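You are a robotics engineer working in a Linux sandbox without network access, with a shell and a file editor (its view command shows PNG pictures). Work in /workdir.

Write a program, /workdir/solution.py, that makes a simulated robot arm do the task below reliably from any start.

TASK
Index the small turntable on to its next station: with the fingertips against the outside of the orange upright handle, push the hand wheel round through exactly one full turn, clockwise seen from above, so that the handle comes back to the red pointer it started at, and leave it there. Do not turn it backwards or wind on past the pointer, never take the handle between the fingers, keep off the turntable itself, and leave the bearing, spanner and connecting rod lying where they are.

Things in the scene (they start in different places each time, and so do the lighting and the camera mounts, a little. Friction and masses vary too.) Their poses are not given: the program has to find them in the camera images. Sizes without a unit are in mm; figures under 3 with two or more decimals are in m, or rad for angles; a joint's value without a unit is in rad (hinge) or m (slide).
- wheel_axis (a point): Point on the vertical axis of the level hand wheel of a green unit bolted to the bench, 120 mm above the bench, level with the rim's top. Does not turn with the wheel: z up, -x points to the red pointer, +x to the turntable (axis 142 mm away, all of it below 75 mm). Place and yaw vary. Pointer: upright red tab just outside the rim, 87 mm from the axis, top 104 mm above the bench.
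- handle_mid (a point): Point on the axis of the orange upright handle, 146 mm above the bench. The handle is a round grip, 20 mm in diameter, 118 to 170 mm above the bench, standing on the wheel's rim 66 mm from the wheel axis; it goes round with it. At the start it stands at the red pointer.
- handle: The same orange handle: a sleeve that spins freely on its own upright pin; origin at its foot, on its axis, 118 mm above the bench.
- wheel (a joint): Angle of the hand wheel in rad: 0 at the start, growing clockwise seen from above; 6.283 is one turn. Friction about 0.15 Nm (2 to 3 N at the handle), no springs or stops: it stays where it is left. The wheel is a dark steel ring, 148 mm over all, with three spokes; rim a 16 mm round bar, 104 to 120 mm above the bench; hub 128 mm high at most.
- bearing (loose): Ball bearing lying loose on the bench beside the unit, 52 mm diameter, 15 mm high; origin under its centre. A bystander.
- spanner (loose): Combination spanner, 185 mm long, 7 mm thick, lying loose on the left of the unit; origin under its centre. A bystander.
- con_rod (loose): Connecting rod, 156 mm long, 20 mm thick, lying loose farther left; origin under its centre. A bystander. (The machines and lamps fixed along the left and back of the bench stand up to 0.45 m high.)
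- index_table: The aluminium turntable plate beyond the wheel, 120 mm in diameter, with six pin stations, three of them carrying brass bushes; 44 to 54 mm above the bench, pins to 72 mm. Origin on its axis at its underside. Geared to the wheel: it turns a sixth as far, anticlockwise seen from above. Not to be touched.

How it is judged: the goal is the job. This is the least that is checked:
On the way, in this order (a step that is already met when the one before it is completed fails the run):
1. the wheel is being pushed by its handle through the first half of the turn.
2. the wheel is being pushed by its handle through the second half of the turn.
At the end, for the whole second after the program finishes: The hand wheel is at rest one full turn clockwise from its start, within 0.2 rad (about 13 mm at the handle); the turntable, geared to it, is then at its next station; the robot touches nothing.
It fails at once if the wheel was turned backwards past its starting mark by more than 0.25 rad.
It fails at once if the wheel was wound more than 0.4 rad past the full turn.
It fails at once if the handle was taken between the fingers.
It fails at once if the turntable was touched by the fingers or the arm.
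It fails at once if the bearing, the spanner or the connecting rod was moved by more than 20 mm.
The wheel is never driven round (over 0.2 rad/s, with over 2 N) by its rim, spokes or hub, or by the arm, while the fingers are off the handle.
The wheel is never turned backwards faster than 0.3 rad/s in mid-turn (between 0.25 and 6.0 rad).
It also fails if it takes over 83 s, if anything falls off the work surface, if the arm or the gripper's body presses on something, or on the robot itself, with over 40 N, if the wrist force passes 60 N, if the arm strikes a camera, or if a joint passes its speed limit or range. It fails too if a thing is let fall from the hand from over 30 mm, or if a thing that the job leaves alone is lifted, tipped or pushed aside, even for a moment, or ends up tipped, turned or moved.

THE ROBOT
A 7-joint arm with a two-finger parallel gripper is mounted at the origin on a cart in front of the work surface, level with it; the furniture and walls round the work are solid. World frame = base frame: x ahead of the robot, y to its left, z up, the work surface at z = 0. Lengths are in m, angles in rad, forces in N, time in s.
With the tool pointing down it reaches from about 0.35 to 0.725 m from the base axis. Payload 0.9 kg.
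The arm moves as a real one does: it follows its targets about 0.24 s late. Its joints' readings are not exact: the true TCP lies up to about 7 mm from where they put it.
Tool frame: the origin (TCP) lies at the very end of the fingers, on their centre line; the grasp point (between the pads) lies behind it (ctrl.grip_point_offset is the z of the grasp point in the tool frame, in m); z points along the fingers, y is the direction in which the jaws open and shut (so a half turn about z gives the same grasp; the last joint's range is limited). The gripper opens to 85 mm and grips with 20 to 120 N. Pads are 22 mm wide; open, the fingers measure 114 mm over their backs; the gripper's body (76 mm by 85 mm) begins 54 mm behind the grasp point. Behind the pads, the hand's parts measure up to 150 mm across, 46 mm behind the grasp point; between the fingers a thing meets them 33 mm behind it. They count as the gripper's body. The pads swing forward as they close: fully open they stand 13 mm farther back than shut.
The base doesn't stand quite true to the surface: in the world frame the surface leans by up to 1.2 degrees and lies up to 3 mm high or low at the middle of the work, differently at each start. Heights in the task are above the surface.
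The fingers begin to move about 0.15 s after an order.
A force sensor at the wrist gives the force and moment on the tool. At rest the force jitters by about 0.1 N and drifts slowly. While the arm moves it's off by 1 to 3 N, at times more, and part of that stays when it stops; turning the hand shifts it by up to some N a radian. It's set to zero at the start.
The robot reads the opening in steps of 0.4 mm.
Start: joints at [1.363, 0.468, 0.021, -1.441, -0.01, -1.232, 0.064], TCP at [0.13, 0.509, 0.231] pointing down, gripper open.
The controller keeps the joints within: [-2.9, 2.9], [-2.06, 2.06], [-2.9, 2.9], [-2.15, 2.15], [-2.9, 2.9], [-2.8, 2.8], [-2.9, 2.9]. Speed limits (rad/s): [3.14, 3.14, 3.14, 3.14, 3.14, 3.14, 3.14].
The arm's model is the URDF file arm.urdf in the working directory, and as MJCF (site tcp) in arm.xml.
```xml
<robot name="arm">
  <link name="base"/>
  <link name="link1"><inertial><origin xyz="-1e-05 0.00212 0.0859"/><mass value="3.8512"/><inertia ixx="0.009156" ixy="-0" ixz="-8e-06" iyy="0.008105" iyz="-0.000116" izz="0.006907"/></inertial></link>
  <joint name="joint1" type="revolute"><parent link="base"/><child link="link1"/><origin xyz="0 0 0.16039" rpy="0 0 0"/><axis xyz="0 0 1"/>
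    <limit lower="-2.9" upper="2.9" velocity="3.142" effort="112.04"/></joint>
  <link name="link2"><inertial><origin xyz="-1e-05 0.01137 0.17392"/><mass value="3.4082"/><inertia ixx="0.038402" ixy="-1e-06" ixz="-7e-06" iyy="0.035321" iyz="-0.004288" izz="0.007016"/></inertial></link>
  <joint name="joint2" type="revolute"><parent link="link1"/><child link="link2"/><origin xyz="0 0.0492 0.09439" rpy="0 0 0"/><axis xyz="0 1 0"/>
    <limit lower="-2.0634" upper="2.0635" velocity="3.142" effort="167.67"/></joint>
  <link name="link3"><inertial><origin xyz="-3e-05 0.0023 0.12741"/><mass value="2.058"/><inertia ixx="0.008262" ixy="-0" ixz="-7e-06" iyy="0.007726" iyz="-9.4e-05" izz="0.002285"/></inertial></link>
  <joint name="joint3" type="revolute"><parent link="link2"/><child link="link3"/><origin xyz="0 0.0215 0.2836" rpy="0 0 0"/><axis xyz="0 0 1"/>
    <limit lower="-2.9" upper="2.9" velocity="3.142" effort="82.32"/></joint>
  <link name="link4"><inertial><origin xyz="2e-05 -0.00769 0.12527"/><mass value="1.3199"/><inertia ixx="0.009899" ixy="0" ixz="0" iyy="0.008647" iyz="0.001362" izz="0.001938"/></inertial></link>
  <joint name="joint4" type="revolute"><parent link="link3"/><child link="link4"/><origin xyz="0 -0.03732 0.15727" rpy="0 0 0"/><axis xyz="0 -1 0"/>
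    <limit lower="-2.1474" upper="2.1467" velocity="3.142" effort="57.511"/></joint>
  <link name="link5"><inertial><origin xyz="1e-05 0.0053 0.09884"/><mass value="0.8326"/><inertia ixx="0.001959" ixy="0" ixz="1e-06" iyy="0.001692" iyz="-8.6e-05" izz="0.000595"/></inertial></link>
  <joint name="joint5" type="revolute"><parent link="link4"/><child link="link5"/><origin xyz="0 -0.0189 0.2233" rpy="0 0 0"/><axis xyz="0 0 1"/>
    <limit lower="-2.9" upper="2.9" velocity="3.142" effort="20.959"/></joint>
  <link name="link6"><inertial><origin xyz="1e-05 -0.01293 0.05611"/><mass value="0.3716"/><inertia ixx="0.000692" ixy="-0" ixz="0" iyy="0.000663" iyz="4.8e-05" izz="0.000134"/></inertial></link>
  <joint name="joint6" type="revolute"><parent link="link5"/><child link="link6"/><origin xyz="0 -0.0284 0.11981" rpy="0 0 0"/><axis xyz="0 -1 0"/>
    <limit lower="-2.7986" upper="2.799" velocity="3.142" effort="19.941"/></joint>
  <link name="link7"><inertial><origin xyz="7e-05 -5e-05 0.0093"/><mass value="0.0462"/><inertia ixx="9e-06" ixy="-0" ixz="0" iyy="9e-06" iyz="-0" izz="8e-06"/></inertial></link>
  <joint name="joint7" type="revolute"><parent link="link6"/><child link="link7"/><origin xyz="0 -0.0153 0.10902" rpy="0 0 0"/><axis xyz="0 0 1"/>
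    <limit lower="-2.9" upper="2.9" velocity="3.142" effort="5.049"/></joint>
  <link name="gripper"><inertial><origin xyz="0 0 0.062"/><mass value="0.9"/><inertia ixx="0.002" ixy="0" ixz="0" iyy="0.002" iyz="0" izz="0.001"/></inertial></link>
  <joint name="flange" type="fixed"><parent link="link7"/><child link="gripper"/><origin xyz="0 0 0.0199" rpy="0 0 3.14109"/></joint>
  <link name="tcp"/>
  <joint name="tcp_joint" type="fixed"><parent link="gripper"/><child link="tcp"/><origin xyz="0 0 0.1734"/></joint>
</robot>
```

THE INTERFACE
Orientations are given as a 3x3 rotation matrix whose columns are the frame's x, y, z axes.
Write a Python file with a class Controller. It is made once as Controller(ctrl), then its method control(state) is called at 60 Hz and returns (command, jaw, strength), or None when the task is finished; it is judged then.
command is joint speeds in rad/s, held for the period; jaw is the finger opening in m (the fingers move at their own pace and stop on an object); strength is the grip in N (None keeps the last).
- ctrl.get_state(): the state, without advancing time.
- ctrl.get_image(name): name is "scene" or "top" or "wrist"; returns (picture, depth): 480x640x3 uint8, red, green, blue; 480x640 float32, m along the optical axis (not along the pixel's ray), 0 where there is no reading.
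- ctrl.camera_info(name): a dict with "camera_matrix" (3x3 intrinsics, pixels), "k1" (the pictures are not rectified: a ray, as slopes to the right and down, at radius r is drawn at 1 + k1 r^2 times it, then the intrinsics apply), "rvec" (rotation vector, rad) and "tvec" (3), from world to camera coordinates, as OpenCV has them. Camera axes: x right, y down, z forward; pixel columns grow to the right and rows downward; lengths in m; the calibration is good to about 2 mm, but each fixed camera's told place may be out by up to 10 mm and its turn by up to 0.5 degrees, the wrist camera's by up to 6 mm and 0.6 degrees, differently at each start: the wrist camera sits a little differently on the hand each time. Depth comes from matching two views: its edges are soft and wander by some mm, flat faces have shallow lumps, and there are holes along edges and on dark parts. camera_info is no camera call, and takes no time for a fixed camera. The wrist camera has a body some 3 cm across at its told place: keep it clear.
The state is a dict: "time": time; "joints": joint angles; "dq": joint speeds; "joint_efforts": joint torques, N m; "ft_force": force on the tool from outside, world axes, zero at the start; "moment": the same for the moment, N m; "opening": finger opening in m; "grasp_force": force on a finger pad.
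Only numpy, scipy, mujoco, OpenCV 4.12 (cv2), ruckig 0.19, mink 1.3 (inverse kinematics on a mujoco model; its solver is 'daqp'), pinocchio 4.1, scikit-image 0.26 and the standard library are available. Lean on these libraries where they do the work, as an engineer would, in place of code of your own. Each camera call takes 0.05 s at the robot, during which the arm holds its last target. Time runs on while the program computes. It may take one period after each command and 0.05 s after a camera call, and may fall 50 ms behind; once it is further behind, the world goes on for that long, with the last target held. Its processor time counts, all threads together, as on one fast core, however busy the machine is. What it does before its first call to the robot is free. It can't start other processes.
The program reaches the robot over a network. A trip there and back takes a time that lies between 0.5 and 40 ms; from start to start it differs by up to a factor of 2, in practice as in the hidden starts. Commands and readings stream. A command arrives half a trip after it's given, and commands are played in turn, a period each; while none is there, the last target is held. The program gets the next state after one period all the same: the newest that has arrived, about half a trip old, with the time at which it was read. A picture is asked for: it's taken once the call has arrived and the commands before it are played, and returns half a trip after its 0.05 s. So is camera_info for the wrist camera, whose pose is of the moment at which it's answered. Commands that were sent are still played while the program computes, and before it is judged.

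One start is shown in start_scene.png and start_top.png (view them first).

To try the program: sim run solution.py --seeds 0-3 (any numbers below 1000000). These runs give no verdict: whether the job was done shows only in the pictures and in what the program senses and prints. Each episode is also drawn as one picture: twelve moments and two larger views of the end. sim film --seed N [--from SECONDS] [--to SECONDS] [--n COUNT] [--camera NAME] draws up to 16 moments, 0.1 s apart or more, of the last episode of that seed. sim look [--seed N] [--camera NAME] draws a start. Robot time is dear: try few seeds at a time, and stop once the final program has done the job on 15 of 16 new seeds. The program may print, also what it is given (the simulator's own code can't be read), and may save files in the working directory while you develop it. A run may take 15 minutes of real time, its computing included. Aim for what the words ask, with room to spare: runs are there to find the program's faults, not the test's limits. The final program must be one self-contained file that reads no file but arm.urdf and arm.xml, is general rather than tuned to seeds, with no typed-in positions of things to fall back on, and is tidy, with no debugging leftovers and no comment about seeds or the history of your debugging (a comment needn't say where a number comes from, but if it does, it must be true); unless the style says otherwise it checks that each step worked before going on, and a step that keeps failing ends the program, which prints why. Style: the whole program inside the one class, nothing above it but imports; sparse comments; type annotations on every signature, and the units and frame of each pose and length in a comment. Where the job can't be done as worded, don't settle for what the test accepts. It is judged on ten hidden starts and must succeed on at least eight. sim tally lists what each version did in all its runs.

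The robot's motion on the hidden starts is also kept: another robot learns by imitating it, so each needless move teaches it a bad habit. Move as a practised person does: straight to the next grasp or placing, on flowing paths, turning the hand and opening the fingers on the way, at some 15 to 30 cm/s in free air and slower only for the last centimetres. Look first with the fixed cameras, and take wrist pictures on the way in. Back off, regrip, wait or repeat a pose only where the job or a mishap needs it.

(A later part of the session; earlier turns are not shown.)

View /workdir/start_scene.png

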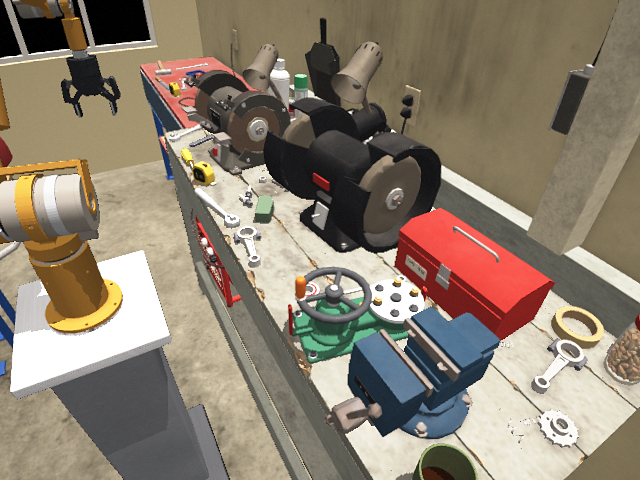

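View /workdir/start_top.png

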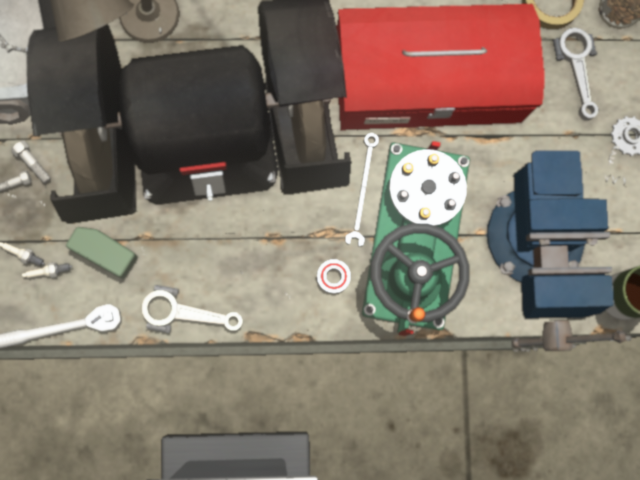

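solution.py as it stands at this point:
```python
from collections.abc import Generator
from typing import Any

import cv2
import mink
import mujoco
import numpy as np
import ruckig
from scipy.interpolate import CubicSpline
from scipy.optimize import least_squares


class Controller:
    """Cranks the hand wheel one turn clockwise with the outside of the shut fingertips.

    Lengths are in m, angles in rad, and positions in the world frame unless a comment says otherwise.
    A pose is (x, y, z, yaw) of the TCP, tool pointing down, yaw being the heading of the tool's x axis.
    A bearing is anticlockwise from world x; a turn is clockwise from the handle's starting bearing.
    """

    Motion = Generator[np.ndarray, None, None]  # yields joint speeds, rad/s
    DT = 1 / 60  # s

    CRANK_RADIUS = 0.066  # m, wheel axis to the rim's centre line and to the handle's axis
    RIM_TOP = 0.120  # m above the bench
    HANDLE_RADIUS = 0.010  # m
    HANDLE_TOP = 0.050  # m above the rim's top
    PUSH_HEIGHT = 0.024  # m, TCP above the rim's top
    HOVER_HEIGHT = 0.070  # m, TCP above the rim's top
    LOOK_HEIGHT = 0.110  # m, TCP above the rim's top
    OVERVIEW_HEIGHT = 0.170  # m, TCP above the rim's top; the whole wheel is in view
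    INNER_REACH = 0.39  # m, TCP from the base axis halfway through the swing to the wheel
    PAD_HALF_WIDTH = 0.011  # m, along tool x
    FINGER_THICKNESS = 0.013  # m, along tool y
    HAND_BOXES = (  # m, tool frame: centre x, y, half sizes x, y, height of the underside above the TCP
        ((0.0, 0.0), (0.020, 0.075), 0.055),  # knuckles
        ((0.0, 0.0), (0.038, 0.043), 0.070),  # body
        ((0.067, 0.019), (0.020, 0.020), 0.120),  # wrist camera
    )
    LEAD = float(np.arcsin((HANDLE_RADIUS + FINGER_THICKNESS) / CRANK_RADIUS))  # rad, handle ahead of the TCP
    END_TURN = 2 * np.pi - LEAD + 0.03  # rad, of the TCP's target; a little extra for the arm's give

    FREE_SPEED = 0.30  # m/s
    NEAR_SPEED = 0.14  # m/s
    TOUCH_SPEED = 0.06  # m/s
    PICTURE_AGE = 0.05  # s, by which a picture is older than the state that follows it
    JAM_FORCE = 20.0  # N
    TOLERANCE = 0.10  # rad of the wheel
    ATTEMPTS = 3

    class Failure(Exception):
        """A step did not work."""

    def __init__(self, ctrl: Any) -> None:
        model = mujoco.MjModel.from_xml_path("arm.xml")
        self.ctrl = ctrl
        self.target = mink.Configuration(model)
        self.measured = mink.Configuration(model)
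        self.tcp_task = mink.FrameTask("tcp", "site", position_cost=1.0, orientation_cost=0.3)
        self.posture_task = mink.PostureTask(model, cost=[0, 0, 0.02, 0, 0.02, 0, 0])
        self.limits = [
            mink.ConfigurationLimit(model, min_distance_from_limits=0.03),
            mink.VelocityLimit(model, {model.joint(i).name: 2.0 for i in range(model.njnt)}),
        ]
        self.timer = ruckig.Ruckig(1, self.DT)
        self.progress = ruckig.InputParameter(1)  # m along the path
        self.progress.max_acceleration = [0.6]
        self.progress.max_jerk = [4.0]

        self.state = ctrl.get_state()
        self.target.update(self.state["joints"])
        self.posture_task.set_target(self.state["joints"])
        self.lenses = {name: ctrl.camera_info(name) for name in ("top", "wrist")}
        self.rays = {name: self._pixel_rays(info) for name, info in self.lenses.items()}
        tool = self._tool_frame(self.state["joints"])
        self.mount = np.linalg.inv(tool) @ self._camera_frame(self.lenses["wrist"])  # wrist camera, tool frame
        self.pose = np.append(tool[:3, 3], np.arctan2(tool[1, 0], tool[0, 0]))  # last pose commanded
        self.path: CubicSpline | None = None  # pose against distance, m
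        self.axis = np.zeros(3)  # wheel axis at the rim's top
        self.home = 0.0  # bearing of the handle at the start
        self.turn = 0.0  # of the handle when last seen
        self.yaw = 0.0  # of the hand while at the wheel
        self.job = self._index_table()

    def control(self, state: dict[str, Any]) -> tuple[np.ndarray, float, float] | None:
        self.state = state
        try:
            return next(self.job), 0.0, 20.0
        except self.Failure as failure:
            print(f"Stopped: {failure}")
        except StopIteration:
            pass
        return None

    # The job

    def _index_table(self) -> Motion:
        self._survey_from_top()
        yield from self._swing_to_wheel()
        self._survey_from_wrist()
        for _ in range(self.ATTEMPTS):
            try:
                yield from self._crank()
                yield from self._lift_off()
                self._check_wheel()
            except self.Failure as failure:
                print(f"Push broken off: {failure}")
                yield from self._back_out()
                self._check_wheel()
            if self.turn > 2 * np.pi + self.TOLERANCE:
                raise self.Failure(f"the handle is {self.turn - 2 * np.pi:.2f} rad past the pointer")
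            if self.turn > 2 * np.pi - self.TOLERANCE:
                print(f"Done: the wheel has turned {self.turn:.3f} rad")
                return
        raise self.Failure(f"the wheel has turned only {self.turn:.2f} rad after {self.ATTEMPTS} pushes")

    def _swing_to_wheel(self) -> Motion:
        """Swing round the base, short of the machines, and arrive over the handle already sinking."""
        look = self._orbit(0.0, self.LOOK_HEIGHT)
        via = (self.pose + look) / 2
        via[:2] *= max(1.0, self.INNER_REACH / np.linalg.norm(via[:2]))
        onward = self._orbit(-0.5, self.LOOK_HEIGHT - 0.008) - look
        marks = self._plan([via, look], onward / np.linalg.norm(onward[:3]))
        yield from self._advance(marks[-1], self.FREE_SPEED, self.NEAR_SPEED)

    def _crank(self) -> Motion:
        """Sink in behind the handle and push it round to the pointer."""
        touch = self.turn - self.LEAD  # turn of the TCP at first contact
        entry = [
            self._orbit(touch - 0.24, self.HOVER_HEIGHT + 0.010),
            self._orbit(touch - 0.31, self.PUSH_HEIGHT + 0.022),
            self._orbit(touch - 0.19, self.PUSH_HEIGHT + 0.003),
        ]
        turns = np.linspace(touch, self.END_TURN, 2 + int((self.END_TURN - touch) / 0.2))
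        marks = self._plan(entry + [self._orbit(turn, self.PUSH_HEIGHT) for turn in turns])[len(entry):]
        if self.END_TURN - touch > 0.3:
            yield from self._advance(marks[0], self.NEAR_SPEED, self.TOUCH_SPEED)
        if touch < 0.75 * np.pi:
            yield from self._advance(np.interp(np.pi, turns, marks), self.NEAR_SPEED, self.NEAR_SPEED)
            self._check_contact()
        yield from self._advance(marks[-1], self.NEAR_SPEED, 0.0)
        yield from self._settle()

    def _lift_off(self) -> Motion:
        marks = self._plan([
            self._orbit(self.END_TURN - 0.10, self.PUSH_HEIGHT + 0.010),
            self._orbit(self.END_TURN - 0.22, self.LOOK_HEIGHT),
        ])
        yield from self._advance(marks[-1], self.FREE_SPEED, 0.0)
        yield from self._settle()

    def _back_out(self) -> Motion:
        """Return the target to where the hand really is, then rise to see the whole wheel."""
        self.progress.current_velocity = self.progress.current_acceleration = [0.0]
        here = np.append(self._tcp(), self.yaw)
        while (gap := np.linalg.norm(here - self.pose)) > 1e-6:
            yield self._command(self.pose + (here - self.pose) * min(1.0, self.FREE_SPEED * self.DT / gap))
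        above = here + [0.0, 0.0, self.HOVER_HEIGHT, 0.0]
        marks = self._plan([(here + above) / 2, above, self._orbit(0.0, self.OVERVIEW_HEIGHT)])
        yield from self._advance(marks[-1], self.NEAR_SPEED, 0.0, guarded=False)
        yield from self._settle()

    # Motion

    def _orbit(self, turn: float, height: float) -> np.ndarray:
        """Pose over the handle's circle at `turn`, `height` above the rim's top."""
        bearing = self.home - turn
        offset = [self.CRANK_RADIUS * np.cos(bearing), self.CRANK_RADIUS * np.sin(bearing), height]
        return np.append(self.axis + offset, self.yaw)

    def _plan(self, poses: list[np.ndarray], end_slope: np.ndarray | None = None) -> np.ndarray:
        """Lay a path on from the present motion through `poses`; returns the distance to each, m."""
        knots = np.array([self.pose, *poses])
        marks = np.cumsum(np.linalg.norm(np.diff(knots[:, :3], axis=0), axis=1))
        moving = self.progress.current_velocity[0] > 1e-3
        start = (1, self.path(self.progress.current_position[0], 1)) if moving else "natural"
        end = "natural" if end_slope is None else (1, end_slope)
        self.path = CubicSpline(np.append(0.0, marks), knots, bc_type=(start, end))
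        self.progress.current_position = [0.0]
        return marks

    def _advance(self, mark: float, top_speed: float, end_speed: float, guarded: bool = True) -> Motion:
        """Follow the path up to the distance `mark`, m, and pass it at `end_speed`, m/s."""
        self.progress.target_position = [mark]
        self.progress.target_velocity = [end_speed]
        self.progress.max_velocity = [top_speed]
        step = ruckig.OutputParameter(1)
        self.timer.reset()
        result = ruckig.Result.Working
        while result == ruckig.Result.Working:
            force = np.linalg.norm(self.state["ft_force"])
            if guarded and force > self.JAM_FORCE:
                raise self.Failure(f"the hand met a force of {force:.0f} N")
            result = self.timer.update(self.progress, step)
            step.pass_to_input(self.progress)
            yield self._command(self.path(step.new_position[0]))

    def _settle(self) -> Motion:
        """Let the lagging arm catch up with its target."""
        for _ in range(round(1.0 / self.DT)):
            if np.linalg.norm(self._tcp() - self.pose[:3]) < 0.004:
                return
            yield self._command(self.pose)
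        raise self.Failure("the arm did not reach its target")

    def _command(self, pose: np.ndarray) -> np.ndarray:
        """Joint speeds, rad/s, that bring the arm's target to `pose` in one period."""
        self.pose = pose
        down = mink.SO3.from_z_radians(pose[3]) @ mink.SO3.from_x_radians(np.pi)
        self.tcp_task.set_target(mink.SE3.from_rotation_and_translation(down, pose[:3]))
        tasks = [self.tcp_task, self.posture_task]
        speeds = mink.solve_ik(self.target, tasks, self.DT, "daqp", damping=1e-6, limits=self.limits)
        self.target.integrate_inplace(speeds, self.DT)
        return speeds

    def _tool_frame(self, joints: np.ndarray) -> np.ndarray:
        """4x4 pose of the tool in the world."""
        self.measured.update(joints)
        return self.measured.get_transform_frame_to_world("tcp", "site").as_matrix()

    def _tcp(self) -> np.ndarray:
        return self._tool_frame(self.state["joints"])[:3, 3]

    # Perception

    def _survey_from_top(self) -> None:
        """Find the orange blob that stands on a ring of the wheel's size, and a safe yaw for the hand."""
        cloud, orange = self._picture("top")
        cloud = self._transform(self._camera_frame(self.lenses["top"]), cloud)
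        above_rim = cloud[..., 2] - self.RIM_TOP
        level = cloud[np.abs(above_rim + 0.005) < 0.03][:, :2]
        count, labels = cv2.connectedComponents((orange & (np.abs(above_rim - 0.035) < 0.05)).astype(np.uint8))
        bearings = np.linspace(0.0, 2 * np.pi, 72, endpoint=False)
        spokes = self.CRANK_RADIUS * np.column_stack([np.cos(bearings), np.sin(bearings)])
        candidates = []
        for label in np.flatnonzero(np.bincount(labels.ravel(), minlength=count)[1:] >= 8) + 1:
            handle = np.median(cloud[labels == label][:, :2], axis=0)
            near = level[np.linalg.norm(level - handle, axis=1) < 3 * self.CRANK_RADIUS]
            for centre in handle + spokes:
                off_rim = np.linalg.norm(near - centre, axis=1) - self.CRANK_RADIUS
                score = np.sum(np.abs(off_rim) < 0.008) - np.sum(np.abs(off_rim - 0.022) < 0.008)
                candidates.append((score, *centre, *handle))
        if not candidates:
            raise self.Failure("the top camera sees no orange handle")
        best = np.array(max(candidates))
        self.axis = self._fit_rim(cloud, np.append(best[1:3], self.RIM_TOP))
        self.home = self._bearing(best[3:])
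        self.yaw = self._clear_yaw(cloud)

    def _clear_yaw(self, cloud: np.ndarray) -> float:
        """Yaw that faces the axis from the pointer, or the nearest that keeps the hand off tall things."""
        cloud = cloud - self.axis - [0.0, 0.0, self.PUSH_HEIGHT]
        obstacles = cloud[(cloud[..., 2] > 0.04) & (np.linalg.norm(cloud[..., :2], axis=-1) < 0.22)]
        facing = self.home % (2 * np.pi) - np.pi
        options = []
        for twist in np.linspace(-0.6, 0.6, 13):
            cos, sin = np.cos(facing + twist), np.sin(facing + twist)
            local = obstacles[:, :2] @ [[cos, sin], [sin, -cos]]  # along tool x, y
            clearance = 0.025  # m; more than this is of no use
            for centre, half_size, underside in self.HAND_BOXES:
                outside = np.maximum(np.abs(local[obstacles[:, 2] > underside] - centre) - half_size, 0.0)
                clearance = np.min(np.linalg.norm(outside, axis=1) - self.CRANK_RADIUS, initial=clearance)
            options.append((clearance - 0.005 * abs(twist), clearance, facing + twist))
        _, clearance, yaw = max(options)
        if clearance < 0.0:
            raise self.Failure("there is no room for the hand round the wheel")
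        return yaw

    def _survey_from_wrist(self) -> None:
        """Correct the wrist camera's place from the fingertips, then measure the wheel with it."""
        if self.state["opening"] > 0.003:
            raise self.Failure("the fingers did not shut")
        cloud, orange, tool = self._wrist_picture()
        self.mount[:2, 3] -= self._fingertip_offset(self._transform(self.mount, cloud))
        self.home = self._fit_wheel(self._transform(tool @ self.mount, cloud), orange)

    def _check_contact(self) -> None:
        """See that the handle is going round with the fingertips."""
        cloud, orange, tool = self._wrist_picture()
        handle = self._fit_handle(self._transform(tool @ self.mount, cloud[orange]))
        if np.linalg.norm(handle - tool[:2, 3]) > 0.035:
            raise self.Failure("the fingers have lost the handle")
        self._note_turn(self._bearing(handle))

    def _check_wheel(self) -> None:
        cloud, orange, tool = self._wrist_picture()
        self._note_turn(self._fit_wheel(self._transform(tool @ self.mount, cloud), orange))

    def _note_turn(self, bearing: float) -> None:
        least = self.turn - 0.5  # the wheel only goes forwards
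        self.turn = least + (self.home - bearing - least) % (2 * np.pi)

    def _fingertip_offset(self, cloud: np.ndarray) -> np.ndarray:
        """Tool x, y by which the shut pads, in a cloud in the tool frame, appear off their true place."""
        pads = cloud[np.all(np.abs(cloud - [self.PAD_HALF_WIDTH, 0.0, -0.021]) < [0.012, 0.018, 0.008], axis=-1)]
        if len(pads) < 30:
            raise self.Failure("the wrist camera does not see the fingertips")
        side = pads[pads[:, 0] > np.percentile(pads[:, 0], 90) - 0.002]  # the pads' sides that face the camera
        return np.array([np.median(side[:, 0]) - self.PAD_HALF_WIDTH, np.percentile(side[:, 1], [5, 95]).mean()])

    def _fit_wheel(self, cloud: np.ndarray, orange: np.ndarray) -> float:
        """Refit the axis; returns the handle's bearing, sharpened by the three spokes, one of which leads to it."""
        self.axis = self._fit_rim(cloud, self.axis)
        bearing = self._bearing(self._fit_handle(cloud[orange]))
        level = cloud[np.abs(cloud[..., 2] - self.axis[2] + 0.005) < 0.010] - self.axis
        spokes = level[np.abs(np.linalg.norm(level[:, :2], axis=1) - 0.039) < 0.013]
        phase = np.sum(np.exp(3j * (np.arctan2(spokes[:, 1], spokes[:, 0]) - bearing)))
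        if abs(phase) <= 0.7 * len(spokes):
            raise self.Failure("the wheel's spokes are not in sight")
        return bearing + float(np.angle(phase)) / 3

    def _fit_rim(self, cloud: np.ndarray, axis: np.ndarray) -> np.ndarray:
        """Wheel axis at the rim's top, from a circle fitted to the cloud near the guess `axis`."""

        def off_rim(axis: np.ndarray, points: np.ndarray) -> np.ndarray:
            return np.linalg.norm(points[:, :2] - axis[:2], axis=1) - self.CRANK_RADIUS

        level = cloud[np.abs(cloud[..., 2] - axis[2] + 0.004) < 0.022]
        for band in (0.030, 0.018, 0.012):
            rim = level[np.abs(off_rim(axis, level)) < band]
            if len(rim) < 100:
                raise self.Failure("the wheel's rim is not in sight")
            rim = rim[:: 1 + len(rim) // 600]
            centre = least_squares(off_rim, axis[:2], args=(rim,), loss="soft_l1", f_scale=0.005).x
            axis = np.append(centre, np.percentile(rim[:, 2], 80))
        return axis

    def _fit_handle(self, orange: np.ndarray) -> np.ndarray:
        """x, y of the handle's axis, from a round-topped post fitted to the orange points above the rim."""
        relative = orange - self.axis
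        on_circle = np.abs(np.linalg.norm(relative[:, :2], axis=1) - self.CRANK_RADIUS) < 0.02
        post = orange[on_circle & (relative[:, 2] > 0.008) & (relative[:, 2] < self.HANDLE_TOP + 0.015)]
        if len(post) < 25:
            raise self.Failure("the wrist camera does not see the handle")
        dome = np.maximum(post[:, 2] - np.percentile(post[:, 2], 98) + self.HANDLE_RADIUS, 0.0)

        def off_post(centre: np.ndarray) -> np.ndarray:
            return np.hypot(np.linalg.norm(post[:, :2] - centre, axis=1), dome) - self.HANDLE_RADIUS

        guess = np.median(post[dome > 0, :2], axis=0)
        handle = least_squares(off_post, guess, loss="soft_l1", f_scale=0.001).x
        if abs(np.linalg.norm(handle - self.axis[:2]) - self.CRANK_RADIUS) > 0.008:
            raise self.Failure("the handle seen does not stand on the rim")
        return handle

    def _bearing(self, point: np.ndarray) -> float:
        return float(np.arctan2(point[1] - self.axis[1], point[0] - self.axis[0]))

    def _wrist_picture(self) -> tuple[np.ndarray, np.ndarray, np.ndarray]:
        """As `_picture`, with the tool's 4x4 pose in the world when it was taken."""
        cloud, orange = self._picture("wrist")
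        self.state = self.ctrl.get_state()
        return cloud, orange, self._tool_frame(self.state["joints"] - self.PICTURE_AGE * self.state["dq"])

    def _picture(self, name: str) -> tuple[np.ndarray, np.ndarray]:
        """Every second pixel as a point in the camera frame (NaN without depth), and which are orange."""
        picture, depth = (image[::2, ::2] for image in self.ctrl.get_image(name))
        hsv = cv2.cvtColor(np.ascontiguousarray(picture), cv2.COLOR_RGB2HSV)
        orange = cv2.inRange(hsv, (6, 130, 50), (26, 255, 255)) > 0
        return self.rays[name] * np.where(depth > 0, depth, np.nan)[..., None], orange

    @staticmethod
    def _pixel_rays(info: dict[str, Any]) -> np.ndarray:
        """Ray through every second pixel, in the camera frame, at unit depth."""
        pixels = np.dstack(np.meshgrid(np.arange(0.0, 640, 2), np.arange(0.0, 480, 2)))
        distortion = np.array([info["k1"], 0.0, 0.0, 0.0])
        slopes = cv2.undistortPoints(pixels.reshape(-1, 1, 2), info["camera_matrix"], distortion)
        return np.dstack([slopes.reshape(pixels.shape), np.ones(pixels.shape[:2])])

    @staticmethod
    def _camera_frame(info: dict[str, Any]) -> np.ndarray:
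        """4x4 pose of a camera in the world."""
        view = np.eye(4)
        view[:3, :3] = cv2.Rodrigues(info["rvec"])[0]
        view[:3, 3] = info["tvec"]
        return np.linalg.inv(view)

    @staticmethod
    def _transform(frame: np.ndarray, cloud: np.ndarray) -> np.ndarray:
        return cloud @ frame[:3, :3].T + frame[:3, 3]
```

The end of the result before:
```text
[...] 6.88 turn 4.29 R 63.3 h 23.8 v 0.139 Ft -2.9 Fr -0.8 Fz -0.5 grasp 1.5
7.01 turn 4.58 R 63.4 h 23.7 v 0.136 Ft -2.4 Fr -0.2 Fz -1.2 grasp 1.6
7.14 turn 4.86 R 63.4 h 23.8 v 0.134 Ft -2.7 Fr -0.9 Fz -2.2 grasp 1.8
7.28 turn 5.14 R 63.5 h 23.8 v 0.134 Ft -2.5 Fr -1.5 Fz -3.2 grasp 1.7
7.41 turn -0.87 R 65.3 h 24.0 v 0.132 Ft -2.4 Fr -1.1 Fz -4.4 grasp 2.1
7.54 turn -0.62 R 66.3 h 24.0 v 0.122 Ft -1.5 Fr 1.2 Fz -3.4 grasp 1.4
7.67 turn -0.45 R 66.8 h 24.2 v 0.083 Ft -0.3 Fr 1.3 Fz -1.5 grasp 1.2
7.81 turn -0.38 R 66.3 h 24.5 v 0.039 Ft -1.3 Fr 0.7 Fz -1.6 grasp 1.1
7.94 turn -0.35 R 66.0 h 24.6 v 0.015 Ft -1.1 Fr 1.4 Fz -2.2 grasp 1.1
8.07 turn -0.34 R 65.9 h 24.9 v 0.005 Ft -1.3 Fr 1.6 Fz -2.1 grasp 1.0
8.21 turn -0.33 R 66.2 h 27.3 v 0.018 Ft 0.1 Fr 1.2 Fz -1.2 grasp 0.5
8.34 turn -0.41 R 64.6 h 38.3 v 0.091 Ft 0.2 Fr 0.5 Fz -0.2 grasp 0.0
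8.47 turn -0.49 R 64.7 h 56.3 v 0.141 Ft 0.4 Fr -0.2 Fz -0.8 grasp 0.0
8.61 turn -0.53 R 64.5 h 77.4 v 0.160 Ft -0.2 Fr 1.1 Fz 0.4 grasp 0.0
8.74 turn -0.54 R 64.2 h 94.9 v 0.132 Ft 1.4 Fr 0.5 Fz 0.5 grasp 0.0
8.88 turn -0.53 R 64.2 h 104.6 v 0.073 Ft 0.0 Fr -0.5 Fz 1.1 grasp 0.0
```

```bash
cd /workdir; python - <<'E'
s=open('solution.py').read()
def rep(a,b):
    global s
    assert s.count(a)==1,a
    s=s.replace(a,b)
rep("LEAD + 0.03 ","LEAD + 0.02 ")
rep(s[s.index("        self._survey_from_wrist()\n"):s.index("    def _swing_to_wheel")],'''        measure = self._survey_from_wrist
        for pushes_left in range(self.ATTEMPTS, -1, -1):
            try:
                measure()
                measure = self._check_wheel
                if self.turn > 2 * np.pi - self.TOLERANCE or not pushes_left:
                    break
                yield from self._crank()
                yield from self._lift_off()
            except self.Failure as failure:
                if not pushes_left:
                    raise
                print(f"Looking again: {failure}")
                yield from self._back_out()
        if abs(self.turn - 2 * np.pi) > self.TOLERANCE:
            raise self.Failure(f"the wheel has turned {self.turn:.2f} rad, not one full turn")
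        print(f"Done: the wheel has turned {self.turn:.3f} rad")

''')
rep("self.LOOK_HEIGHT)\n        via = (self.pose + look) / 2\n","self.LOOK_HEIGHT)  # pose; m, rad, world\n        via = (self.pose + look) / 2  # pose; m, rad, world\n")
rep("        entry = [\n","        entry = [  # poses; m, rad, world\n")
rep("# turn of the TCP at first contact","# rad, turn of the TCP at first contact")
rep("np.append(self._tcp(), self.yaw)\n","np.append(self._tcp(), self.yaw)  # pose; m, rad, world\n")
rep("self.HOVER_HEIGHT, 0.0]\n","self.HOVER_HEIGHT, 0.0]  # pose; m, rad, world\n")
rep('''        tool = self._tool_frame(self.state["joints"])
''','''        tool = self._tool_frame(self.state["joints"])  # 4x4; m, world
''')
rep("# wrist camera, tool frame","# 4x4; m, tool frame")
rep("# last pose commanded","# last commanded; m, rad, world")
rep("# pose against distance, m","# pose (m, rad, world) against distance (m)")
rep("# wheel axis at the rim's top\n","# wheel axis at the rim's top; m, world\n")
rep("# bearing of the handle at the start","# rad, bearing of the handle at the start")
rep("# of the handle when last seen","# rad, of the handle when last seen")
rep("# of the hand while at the wheel","# rad, of the hand while at the wheel")
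rep("self.progress.max_acceleration = [0.6]","self.progress.max_acceleration = [0.6]  # m/s^2")
rep("self.progress.max_jerk = [4.0]","self.progress.max_jerk = [4.0]  # m/s^3")
rep("    def _lift_off(self) -> Motion:\n",'    def _lift_off(self) -> Motion:\n        """Draw back from the handle and rise to where the wheel is in view."""\n')
rep("    def _tcp(self) -> np.ndarray:\n",'    def _tcp(self) -> np.ndarray:\n        """Measured TCP position; m, world."""\n')
rep("# along tool x, y","# m, along tool x, y")
rep("        spokes = self.CRANK_RADIUS * np.column_stack([np.cos(bearings), np.sin(bearings)])","        to_axis = self.CRANK_RADIUS * np.column_stack([np.cos(bearings), np.sin(bearings)])  # m, world x, y")
rep("handle + spokes","handle + to_axis")
rep("def off_rim(axis: np.ndarray, points: np.ndarray) -> np.ndarray:\n            return np.linalg.norm(points[:, :2] - axis[:2]","def off_rim(centre: np.ndarray, points: np.ndarray) -> np.ndarray:\n            return np.linalg.norm(points[:, :2] - centre[:2]")
rep("for band in (0.030, 0.018, 0.012):","for band in (0.030, 0.018, 0.012):  # m, either side of the rim's centre line")
rep('''"""Pose over the handle's circle at `turn`, `height` above the rim's top."""''','''"""Pose (m, rad, world) over the handle's circle at `turn`, rad, `height` m above the rim's top."""''')
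rep('"""4x4 pose of the tool in the world."""','"""4x4 pose of the tool; m, world."""')
rep('"""4x4 pose of a camera in the world."""','"""4x4 pose of a camera; m, world."""')
rep("with the tool's 4x4 pose in the world when","with the tool's 4x4 pose (m, world) when")
rep("a point in the camera frame (NaN without depth)","a point (m, camera frame; NaN without depth)")
rep('''"""Wheel axis at the rim's top, from''','''"""Wheel axis at the rim's top (m, world), from''')
rep('''"""x, y of the handle's axis, from a round-topped post fitted to the orange points above the rim."""''','''"""x, y of the handle's axis (m, world), from a round-topped post fitted to the orange points."""''')
rep('"""Tool x, y by which the shut pads, in a cloud in the tool frame, appear off their true place."""','"""x, y by which the shut pads appear off their true place in `cloud`; both in m, tool frame."""')
open('solution.py','w').write(s)
E
cat > dev/fault.txt <<'E'
PEEK=False
W=Controller
class Controller(W):
    n=0
    def _crank(s):
        s.n+=1; print('push',s.n,'from',round(s.turn,3))
        if s.n==2: s.END_TURN=Base.END_TURN-.25
        if s.n==3: s.END_TURN=Base.END_TURN
        yield from super()._crank()
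    def _check_contact(s):
        if s.n==1: raise s.Failure('injected')
        super()._check_contact()
E
cat solution.py dev/wrap.txt dev/fault.txt > dev/t.py; sim run dev/t.py --seeds 5; cat solution.py; awk 'length>120' solution.py
```

```text
seed 5: ran (18.84 s)
  peaks (forces smoothed over 0.04 s; joint_speed as a share of its limit): {'wrist_N': 5.46, 'joint_speed': 0.39}
  printed:
    tip offset [0.0037 0.0029]
    t 3.33 axis [ 0.4667 -0.2665  0.1129] bearing 3.059 r 0.0655 in tool [-0.005   0.0437  0.0716] yaw 0.34
    push 1 from 0.0
    Looking again: injected
    t 8.29 axis [ 0.4671 -0.2672  0.1128] bearing -0.178 r 0.0668 in tool [0.1137 0.0625 0.1202] yaw 0.34
    push 2 from 3.175
    t 13.18 axis [ 0.4667 -0.2684  0.1132] bearing -3.040 r 0.0667 in tool [-0.0036 -0.0369  0.056 ] yaw 0.34
    push 3 from 6.051
    t 15.69 axis [ 0.4664 -0.2684  0.1132] bearing 2.972 r 0.0661 in tool [ 0.0078 -0.0385  0.0563] yaw 0.34
    Done: the wheel has turned 6.322 rad
    top: handle moved px [-1.77 -0.18] => 0.037 rad past
seed 5 drawn, picture: /workdir/pics/film_13_5.png
1 run
from collections.abc import Generator
from typing import Any

import cv2
import mink
import mujoco
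import numpy as np
import ruckig
from scipy.interpolate import CubicSpline
from scipy.optimize import least_squares


class Controller:
    """Cranks the hand wheel one turn clockwise with the outside of the shut fingertips.

    Lengths are in m, angles in rad, and positions in the world frame unless a comment says otherwise.
    A pose is (x, y, z, yaw) of the TCP, tool pointing down, yaw being the heading of the tool's x axis.
    A bearing is anticlockwise from world x; a turn is clockwise from the handle's starting bearing.
    """

    Motion = Generator[np.ndarray, None, None]  # yields joint speeds, rad/s
    DT = 1 / 60  # s

    CRANK_RADIUS = 0.066  # m, wheel axis to the rim's centre line and to the handle's axis
    RIM_TOP = 0.120  # m above the bench
    HANDLE_RADIUS = 0.010  # m
    HANDLE_TOP = 0.050  # m above the rim's top
    PUSH_HEIGHT = 0.024  # m, TCP above the rim's top
    HOVER_HEIGHT = 0.070  # m, TCP above the rim's top
    LOOK_HEIGHT = 0.110  # m, TCP above the rim's top
    OVERVIEW_HEIGHT = 0.170  # m, TCP above the rim's top; the whole wheel is in view
    INNER_REACH = 0.39  # m, TCP from the base axis halfway through the swing to the wheel
    PAD_HALF_WIDTH = 0.011  # m, along tool x
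    FINGER_THICKNESS = 0.013  # m, along tool y
    HAND_BOXES = (  # m, tool frame: centre x, y, half sizes x, y, height of the underside above the TCP
        ((0.0, 0.0), (0.020, 0.075), 0.055),  # knuckles
        ((0.0, 0.0), (0.038, 0.043), 0.070),  # body
        ((0.067, 0.019), (0.020, 0.020), 0.120),  # wrist camera
    )
    LEAD = float(np.arcsin((HANDLE_RADIUS + FINGER_THICKNESS) / CRANK_RADIUS))  # rad, handle ahead of the TCP
    END_TURN = 2 * np.pi - LEAD + 0.02  # rad, of the TCP's target; a little extra for the arm's give

    FREE_SPEED = 0.30  # m/s
    NEAR_SPEED = 0.14  # m/s
    TOUCH_SPEED = 0.06  # m/s
    PICTURE_AGE = 0.05  # s, by which a picture is older than the state that follows it
    JAM_FORCE = 20.0  # N
    TOLERANCE = 0.10  # rad of the wheel
    ATTEMPTS = 3

    class Failure(Exception):
        """A step did not work."""

    def __init__(self, ctrl: Any) -> None:
        model = mujoco.MjModel.from_xml_path("arm.xml")
        self.ctrl = ctrl
        self.target = mink.Configuration(model)
        self.measured = mink.Configuration(model)
        self.tcp_task = mink.FrameTask("tcp", "site", position_cost=1.0, orientation_cost=0.3)
        self.posture_task = mink.PostureTask(model, cost=[0, 0, 0.02, 0, 0.02, 0, 0])
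        self.limits = [
            mink.ConfigurationLimit(model, min_distance_from_limits=0.03),
            mink.VelocityLimit(model, {model.joint(i).name: 2.0 for i in range(model.njnt)}),
        ]
        self.timer = ruckig.Ruckig(1, self.DT)
        self.progress = ruckig.InputParameter(1)  # m along the path
        self.progress.max_acceleration = [0.6]  # m/s^2
        self.progress.max_jerk = [4.0]  # m/s^3

        self.state = ctrl.get_state()
        self.target.update(self.state["joints"])
        self.posture_task.set_target(self.state["joints"])
        self.lenses = {name: ctrl.camera_info(name) for name in ("top", "wrist")}
        self.rays = {name: self._pixel_rays(info) for name, info in self.lenses.items()}
        tool = self._tool_frame(self.state["joints"])  # 4x4; m, world
        self.mount = np.linalg.inv(tool) @ self._camera_frame(self.lenses["wrist"])  # 4x4; m, tool frame
        self.pose = np.append(tool[:3, 3], np.arctan2(tool[1, 0], tool[0, 0]))  # last commanded; m, rad, world
        self.path: CubicSpline | None = None  # pose (m, rad, world) against distance (m)
        self.axis = np.zeros(3)  # wheel axis at the rim's top; m, world
        self.home = 0.0  # rad, bearing of the handle at the start
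        self.turn = 0.0  # rad, of the handle when last seen
        self.yaw = 0.0  # rad, of the hand while at the wheel
        self.job = self._index_table()

    def control(self, state: dict[str, Any]) -> tuple[np.ndarray, float, float] | None:
        self.state = state
        try:
            return next(self.job), 0.0, 20.0
        except self.Failure as failure:
            print(f"Stopped: {failure}")
        except StopIteration:
            pass
        return None

    # The job

    def _index_table(self) -> Motion:
        self._survey_from_top()
        yield from self._swing_to_wheel()
        measure = self._survey_from_wrist
        for pushes_left in range(self.ATTEMPTS, -1, -1):
            try:
                measure()
                measure = self._check_wheel
                if self.turn > 2 * np.pi - self.TOLERANCE or not pushes_left:
                    break
                yield from self._crank()
                yield from self._lift_off()
            except self.Failure as failure:
                if not pushes_left:
                    raise
                print(f"Looking again: {failure}")
                yield from self._back_out()
        if abs(self.turn - 2 * np.pi) > self.TOLERANCE:
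            raise self.Failure(f"the wheel has turned {self.turn:.2f} rad, not one full turn")
        print(f"Done: the wheel has turned {self.turn:.3f} rad")

    def _swing_to_wheel(self) -> Motion:
        """Swing round the base, short of the machines, and arrive over the handle already sinking."""
        look = self._orbit(0.0, self.LOOK_HEIGHT)  # pose; m, rad, world
        via = (self.pose + look) / 2  # pose; m, rad, world
        via[:2] *= max(1.0, self.INNER_REACH / np.linalg.norm(via[:2]))
        onward = self._orbit(-0.5, self.LOOK_HEIGHT - 0.008) - look
        marks = self._plan([via, look], onward / np.linalg.norm(onward[:3]))
        yield from self._advance(marks[-1], self.FREE_SPEED, self.NEAR_SPEED)

    def _crank(self) -> Motion:
        """Sink in behind the handle and push it round to the pointer."""
        touch = self.turn - self.LEAD  # rad, turn of the TCP at first contact
        entry = [  # poses; m, rad, world
            self._orbit(touch - 0.24, self.HOVER_HEIGHT + 0.010),
            self._orbit(touch - 0.31, self.PUSH_HEIGHT + 0.022),
            self._orbit(touch - 0.19, self.PUSH_HEIGHT + 0.003),
        ]
        turns = np.linspace(touch, self.END_TURN, 2 + int((self.END_TURN - touch) / 0.2))
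        marks = self._plan(entry + [self._orbit(turn, self.PUSH_HEIGHT) for turn in turns])[len(entry):]
        if self.END_TURN - touch > 0.3:
            yield from self._advance(marks[0], self.NEAR_SPEED, self.TOUCH_SPEED)
        if touch < 0.75 * np.pi:
            yield from self._advance(np.interp(np.pi, turns, marks), self.NEAR_SPEED, self.NEAR_SPEED)
            self._check_contact()
        yield from self._advance(marks[-1], self.NEAR_SPEED, 0.0)
        yield from self._settle()

    def _lift_off(self) -> Motion:
        """Draw back from the handle and rise to where the wheel is in view."""
        marks = self._plan([
            self._orbit(self.END_TURN - 0.10, self.PUSH_HEIGHT + 0.010),
            self._orbit(self.END_TURN - 0.22, self.LOOK_HEIGHT),
        ])
        yield from self._advance(marks[-1], self.FREE_SPEED, 0.0)
        yield from self._settle()

    def _back_out(self) -> Motion:
        """Return the target to where the hand really is, then rise to see the whole wheel."""
        self.progress.current_velocity = self.progress.current_acceleration = [0.0]
        here = np.append(self._tcp(), self.yaw)  # pose; m, rad, world
        while (gap := np.linalg.norm(here - self.pose)) > 1e-6:
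            yield self._command(self.pose + (here - self.pose) * min(1.0, self.FREE_SPEED * self.DT / gap))
        above = here + [0.0, 0.0, self.HOVER_HEIGHT, 0.0]  # pose; m, rad, world
        marks = self._plan([(here + above) / 2, above, self._orbit(0.0, self.OVERVIEW_HEIGHT)])
        yield from self._advance(marks[-1], self.NEAR_SPEED, 0.0, guarded=False)
        yield from self._settle()

    # Motion

    def _orbit(self, turn: float, height: float) -> np.ndarray:
        """Pose (m, rad, world) over the handle's circle at `turn`, rad, `height` m above the rim's top."""
        bearing = self.home - turn
        offset = [self.CRANK_RADIUS * np.cos(bearing), self.CRANK_RADIUS * np.sin(bearing), height]
        return np.append(self.axis + offset, self.yaw)

    def _plan(self, poses: list[np.ndarray], end_slope: np.ndarray | None = None) -> np.ndarray:
        """Lay a path on from the present motion through `poses`; returns the distance to each, m."""
        knots = np.array([self.pose, *poses])
        marks = np.cumsum(np.linalg.norm(np.diff(knots[:, :3], axis=0), axis=1))
        moving = self.progress.current_velocity[0] > 1e-3
        start = (1, self.path(self.progress.current_position[0], 1)) if moving else "natural"
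        end = "natural" if end_slope is None else (1, end_slope)
        self.path = CubicSpline(np.append(0.0, marks), knots, bc_type=(start, end))
        self.progress.current_position = [0.0]
        return marks

    def _advance(self, mark: float, top_speed: float, end_speed: float, guarded: bool = True) -> Motion:
        """Follow the path up to the distance `mark`, m, and pass it at `end_speed`, m/s."""
        self.progress.target_position = [mark]
        self.progress.target_velocity = [end_speed]
        self.progress.max_velocity = [top_speed]
        step = ruckig.OutputParameter(1)
        self.timer.reset()
        result = ruckig.Result.Working
        while result == ruckig.Result.Working:
            force = np.linalg.norm(self.state["ft_force"])
            if guarded and force > self.JAM_FORCE:
                raise self.Failure(f"the hand met a force of {force:.0f} N")
            result = self.timer.update(self.progress, step)
            step.pass_to_input(self.progress)
            yield self._command(self.path(step.new_position[0]))

    def _settle(self) -> Motion:
        """Let the lagging arm catch up with its target."""
        for _ in range(round(1.0 / self.DT)):
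            if np.linalg.norm(self._tcp() - self.pose[:3]) < 0.004:
                return
            yield self._command(self.pose)
        raise self.Failure("the arm did not reach its target")

    def _command(self, pose: np.ndarray) -> np.ndarray:
        """Joint speeds, rad/s, that bring the arm's target to `pose` in one period."""
        self.pose = pose
        down = mink.SO3.from_z_radians(pose[3]) @ mink.SO3.from_x_radians(np.pi)
        self.tcp_task.set_target(mink.SE3.from_rotation_and_translation(down, pose[:3]))
        tasks = [self.tcp_task, self.posture_task]
        speeds = mink.solve_ik(self.target, tasks, self.DT, "daqp", damping=1e-6, limits=self.limits)
        self.target.integrate_inplace(speeds, self.DT)
        return speeds

    def _tool_frame(self, joints: np.ndarray) -> np.ndarray:
        """4x4 pose of the tool; m, world."""
        self.measured.update(joints)
        return self.measured.get_transform_frame_to_world("tcp", "site").as_matrix()

    def _tcp(self) -> np.ndarray:
        """Measured TCP position; m, world."""
        return self._tool_frame(self.state["joints"])[:3, 3]

    # Perception

    def _survey_from_top(self) -> None:
        """Find the orange blob that stands on a ring of the wheel's size, and a safe yaw for the hand."""
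        cloud, orange = self._picture("top")
        cloud = self._transform(self._camera_frame(self.lenses["top"]), cloud)
        above_rim = cloud[..., 2] - self.RIM_TOP
        level = cloud[np.abs(above_rim + 0.005) < 0.03][:, :2]
        count, labels = cv2.connectedComponents((orange & (np.abs(above_rim - 0.035) < 0.05)).astype(np.uint8))
        bearings = np.linspace(0.0, 2 * np.pi, 72, endpoint=False)
        to_axis = self.CRANK_RADIUS * np.column_stack([np.cos(bearings), np.sin(bearings)])  # m, world x, y
        candidates = []
        for label in np.flatnonzero(np.bincount(labels.ravel(), minlength=count)[1:] >= 8) + 1:
            handle = np.median(cloud[labels == label][:, :2], axis=0)
            near = level[np.linalg.norm(level - handle, axis=1) < 3 * self.CRANK_RADIUS]
            for centre in handle + to_axis:
                off_rim = np.linalg.norm(near - centre, axis=1) - self.CRANK_RADIUS
                score = np.sum(np.abs(off_rim) < 0.008) - np.sum(np.abs(off_rim - 0.022) < 0.008)
                candidates.append((score, *centre, *handle))
        if not candidates:
            raise self.Failure("the top camera sees no orange handle")
        best = np.array(max(candidates))
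        self.axis = self._fit_rim(cloud, np.append(best[1:3], self.RIM_TOP))
        self.home = self._bearing(best[3:])
        self.yaw = self._clear_yaw(cloud)

    def _clear_yaw(self, cloud: np.ndarray) -> float:
        """Yaw that faces the axis from the pointer, or the nearest that keeps the hand off tall things."""
        cloud = cloud - self.axis - [0.0, 0.0, self.PUSH_HEIGHT]
        obstacles = cloud[(cloud[..., 2] > 0.04) & (np.linalg.norm(cloud[..., :2], axis=-1) < 0.22)]
        facing = self.home % (2 * np.pi) - np.pi
        options = []
        for twist in np.linspace(-0.6, 0.6, 13):
            cos, sin = np.cos(facing + twist), np.sin(facing + twist)
            local = obstacles[:, :2] @ [[cos, sin], [sin, -cos]]  # m, along tool x, y
            clearance = 0.025  # m; more than this is of no use
            for centre, half_size, underside in self.HAND_BOXES:
                outside = np.maximum(np.abs(local[obstacles[:, 2] > underside] - centre) - half_size, 0.0)
                clearance = np.min(np.linalg.norm(outside, axis=1) - self.CRANK_RADIUS, initial=clearance)
            options.append((clearance - 0.005 * abs(twist), clearance, facing + twist))
        _, clearance, yaw = max(options)
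        if clearance < 0.0:
            raise self.Failure("there is no room for the hand round the wheel")
        return yaw

    def _survey_from_wrist(self) -> None:
        """Correct the wrist camera's place from the fingertips, then measure the wheel with it."""
        if self.state["opening"] > 0.003:
            raise self.Failure("the fingers did not shut")
        cloud, orange, tool = self._wrist_picture()
        self.mount[:2, 3] -= self._fingertip_offset(self._transform(self.mount, cloud))
        self.home = self._fit_wheel(self._transform(tool @ self.mount, cloud), orange)

    def _check_contact(self) -> None:
        """See that the handle is going round with the fingertips."""
        cloud, orange, tool = self._wrist_picture()
        handle = self._fit_handle(self._transform(tool @ self.mount, cloud[orange]))
        if np.linalg.norm(handle - tool[:2, 3]) > 0.035:
            raise self.Failure("the fingers have lost the handle")
        self._note_turn(self._bearing(handle))

    def _check_wheel(self) -> None:
        cloud, orange, tool = self._wrist_picture()
        self._note_turn(self._fit_wheel(self._transform(tool @ self.mount, cloud), orange))

    def _note_turn(self, bearing: float) -> None:
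        least = self.turn - 0.5  # the wheel only goes forwards
        self.turn = least + (self.home - bearing - least) % (2 * np.pi)

    def _fingertip_offset(self, cloud: np.ndarray) -> np.ndarray:
        """x, y by which the shut pads appear off their true place in `cloud`; both in m, tool frame."""
        pads = cloud[np.all(np.abs(cloud - [self.PAD_HALF_WIDTH, 0.0, -0.021]) < [0.012, 0.018, 0.008], axis=-1)]
        if len(pads) < 30:
            raise self.Failure("the wrist camera does not see the fingertips")
        side = pads[pads[:, 0] > np.percentile(pads[:, 0], 90) - 0.002]  # the pads' sides that face the camera
        return np.array([np.median(side[:, 0]) - self.PAD_HALF_WIDTH, np.percentile(side[:, 1], [5, 95]).mean()])

    def _fit_wheel(self, cloud: np.ndarray, orange: np.ndarray) -> float:
        """Refit the axis; returns the handle's bearing, sharpened by the three spokes, one of which leads to it."""
        self.axis = self._fit_rim(cloud, self.axis)
        bearing = self._bearing(self._fit_handle(cloud[orange]))
        level = cloud[np.abs(cloud[..., 2] - self.axis[2] + 0.005) < 0.010] - self.axis
        spokes = level[np.abs(np.linalg.norm(level[:, :2], axis=1) - 0.039) < 0.013]
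        phase = np.sum(np.exp(3j * (np.arctan2(spokes[:, 1], spokes[:, 0]) - bearing)))
        if abs(phase) <= 0.7 * len(spokes):
            raise self.Failure("the wheel's spokes are not in sight")
        return bearing + float(np.angle(phase)) / 3

    def _fit_rim(self, cloud: np.ndarray, axis: np.ndarray) -> np.ndarray:
        """Wheel axis at the rim's top (m, world), from a circle fitted to the cloud near the guess `axis`."""

        def off_rim(centre: np.ndarray, points: np.ndarray) -> np.ndarray:
            return np.linalg.norm(points[:, :2] - centre[:2], axis=1) - self.CRANK_RADIUS

        level = cloud[np.abs(cloud[..., 2] - axis[2] + 0.004) < 0.022]
        for band in (0.030, 0.018, 0.012):  # m, either side of the rim's centre line
            rim = level[np.abs(off_rim(axis, level)) < band]
            if len(rim) < 100:
                raise self.Failure("the wheel's rim is not in sight")
            rim = rim[:: 1 + len(rim) // 600]
            centre = least_squares(off_rim, axis[:2], args=(rim,), loss="soft_l1", f_scale=0.005).x
            axis = np.append(centre, np.percentile(rim[:, 2], 80))
        return axis

    def _fit_handle(self, orange: np.ndarray) -> np.ndarray:
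        """x, y of the handle's axis (m, world), from a round-topped post fitted to the orange points."""
        relative = orange - self.axis
        on_circle = np.abs(np.linalg.norm(relative[:, :2], axis=1) - self.CRANK_RADIUS) < 0.02
        post = orange[on_circle & (relative[:, 2] > 0.008) & (relative[:, 2] < self.HANDLE_TOP + 0.015)]
        if len(post) < 25:
            raise self.Failure("the wrist camera does not see the handle")
        dome = np.maximum(post[:, 2] - np.percentile(post[:, 2], 98) + self.HANDLE_RADIUS, 0.0)

        def off_post(centre: np.ndarray) -> np.ndarray:
            return np.hypot(np.linalg.norm(post[:, :2] - centre, axis=1), dome) - self.HANDLE_RADIUS

        guess = np.median(post[dome > 0, :2], axis=0)
        handle = least_squares(off_post, guess, loss="soft_l1", f_scale=0.001).x
        if abs(np.linalg.norm(handle - self.axis[:2]) - self.CRANK_RADIUS) > 0.008:
            raise self.Failure("the handle seen does not stand on the rim")
        return handle

    def _bearing(self, point: np.ndarray) -> float:
        return float(np.arctan2(point[1] - self.axis[1], point[0] - self.axis[0]))

    def _wrist_picture(self) -> tuple[np.ndarray, np.ndarray, np.ndarray]:
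        """As `_picture`, with the tool's 4x4 pose (m, world) when it was taken."""
        cloud, orange = self._picture("wrist")
        self.state = self.ctrl.get_state()
        return cloud, orange, self._tool_frame(self.state["joints"] - self.PICTURE_AGE * self.state["dq"])

    def _picture(self, name: str) -> tuple[np.ndarray, np.ndarray]:
        """Every second pixel as a point (m, camera frame; NaN without depth), and which are orange."""
        picture, depth = (image[::2, ::2] for image in self.ctrl.get_image(name))
        hsv = cv2.cvtColor(np.ascontiguousarray(picture), cv2.COLOR_RGB2HSV)
        orange = cv2.inRange(hsv, (6, 130, 50), (26, 255, 255)) > 0
        return self.rays[name] * np.where(depth > 0, depth, np.nan)[..., None], orange

    @staticmethod
    def _pixel_rays(info: dict[str, Any]) -> np.ndarray:
        """Ray through every second pixel, in the camera frame, at unit depth."""
        pixels = np.dstack(np.meshgrid(np.arange(0.0, 640, 2), np.arange(0.0, 480, 2)))
        distortion = np.array([info["k1"], 0.0, 0.0, 0.0])
        slopes = cv2.undistortPoints(pixels.reshape(-1, 1, 2), info["camera_matrix"], distortion)
        return np.dstack([slopes.reshape(pixels.shape), np.ones(pixels.shape[:2])])

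    @staticmethod
    def _camera_frame(info: dict[str, Any]) -> np.ndarray:
        """4x4 pose of a camera; m, world."""
        view = np.eye(4)
        view[:3, :3] = cv2.Rodrigues(info["rvec"])[0]
        view[:3, 3] = info["tvec"]
        return np.linalg.inv(view)

    @staticmethod
    def _transform(frame: np.ndarray, cloud: np.ndarray) -> np.ndarray:
        return cloud @ frame[:3, :3].T + frame[:3, 3]
```

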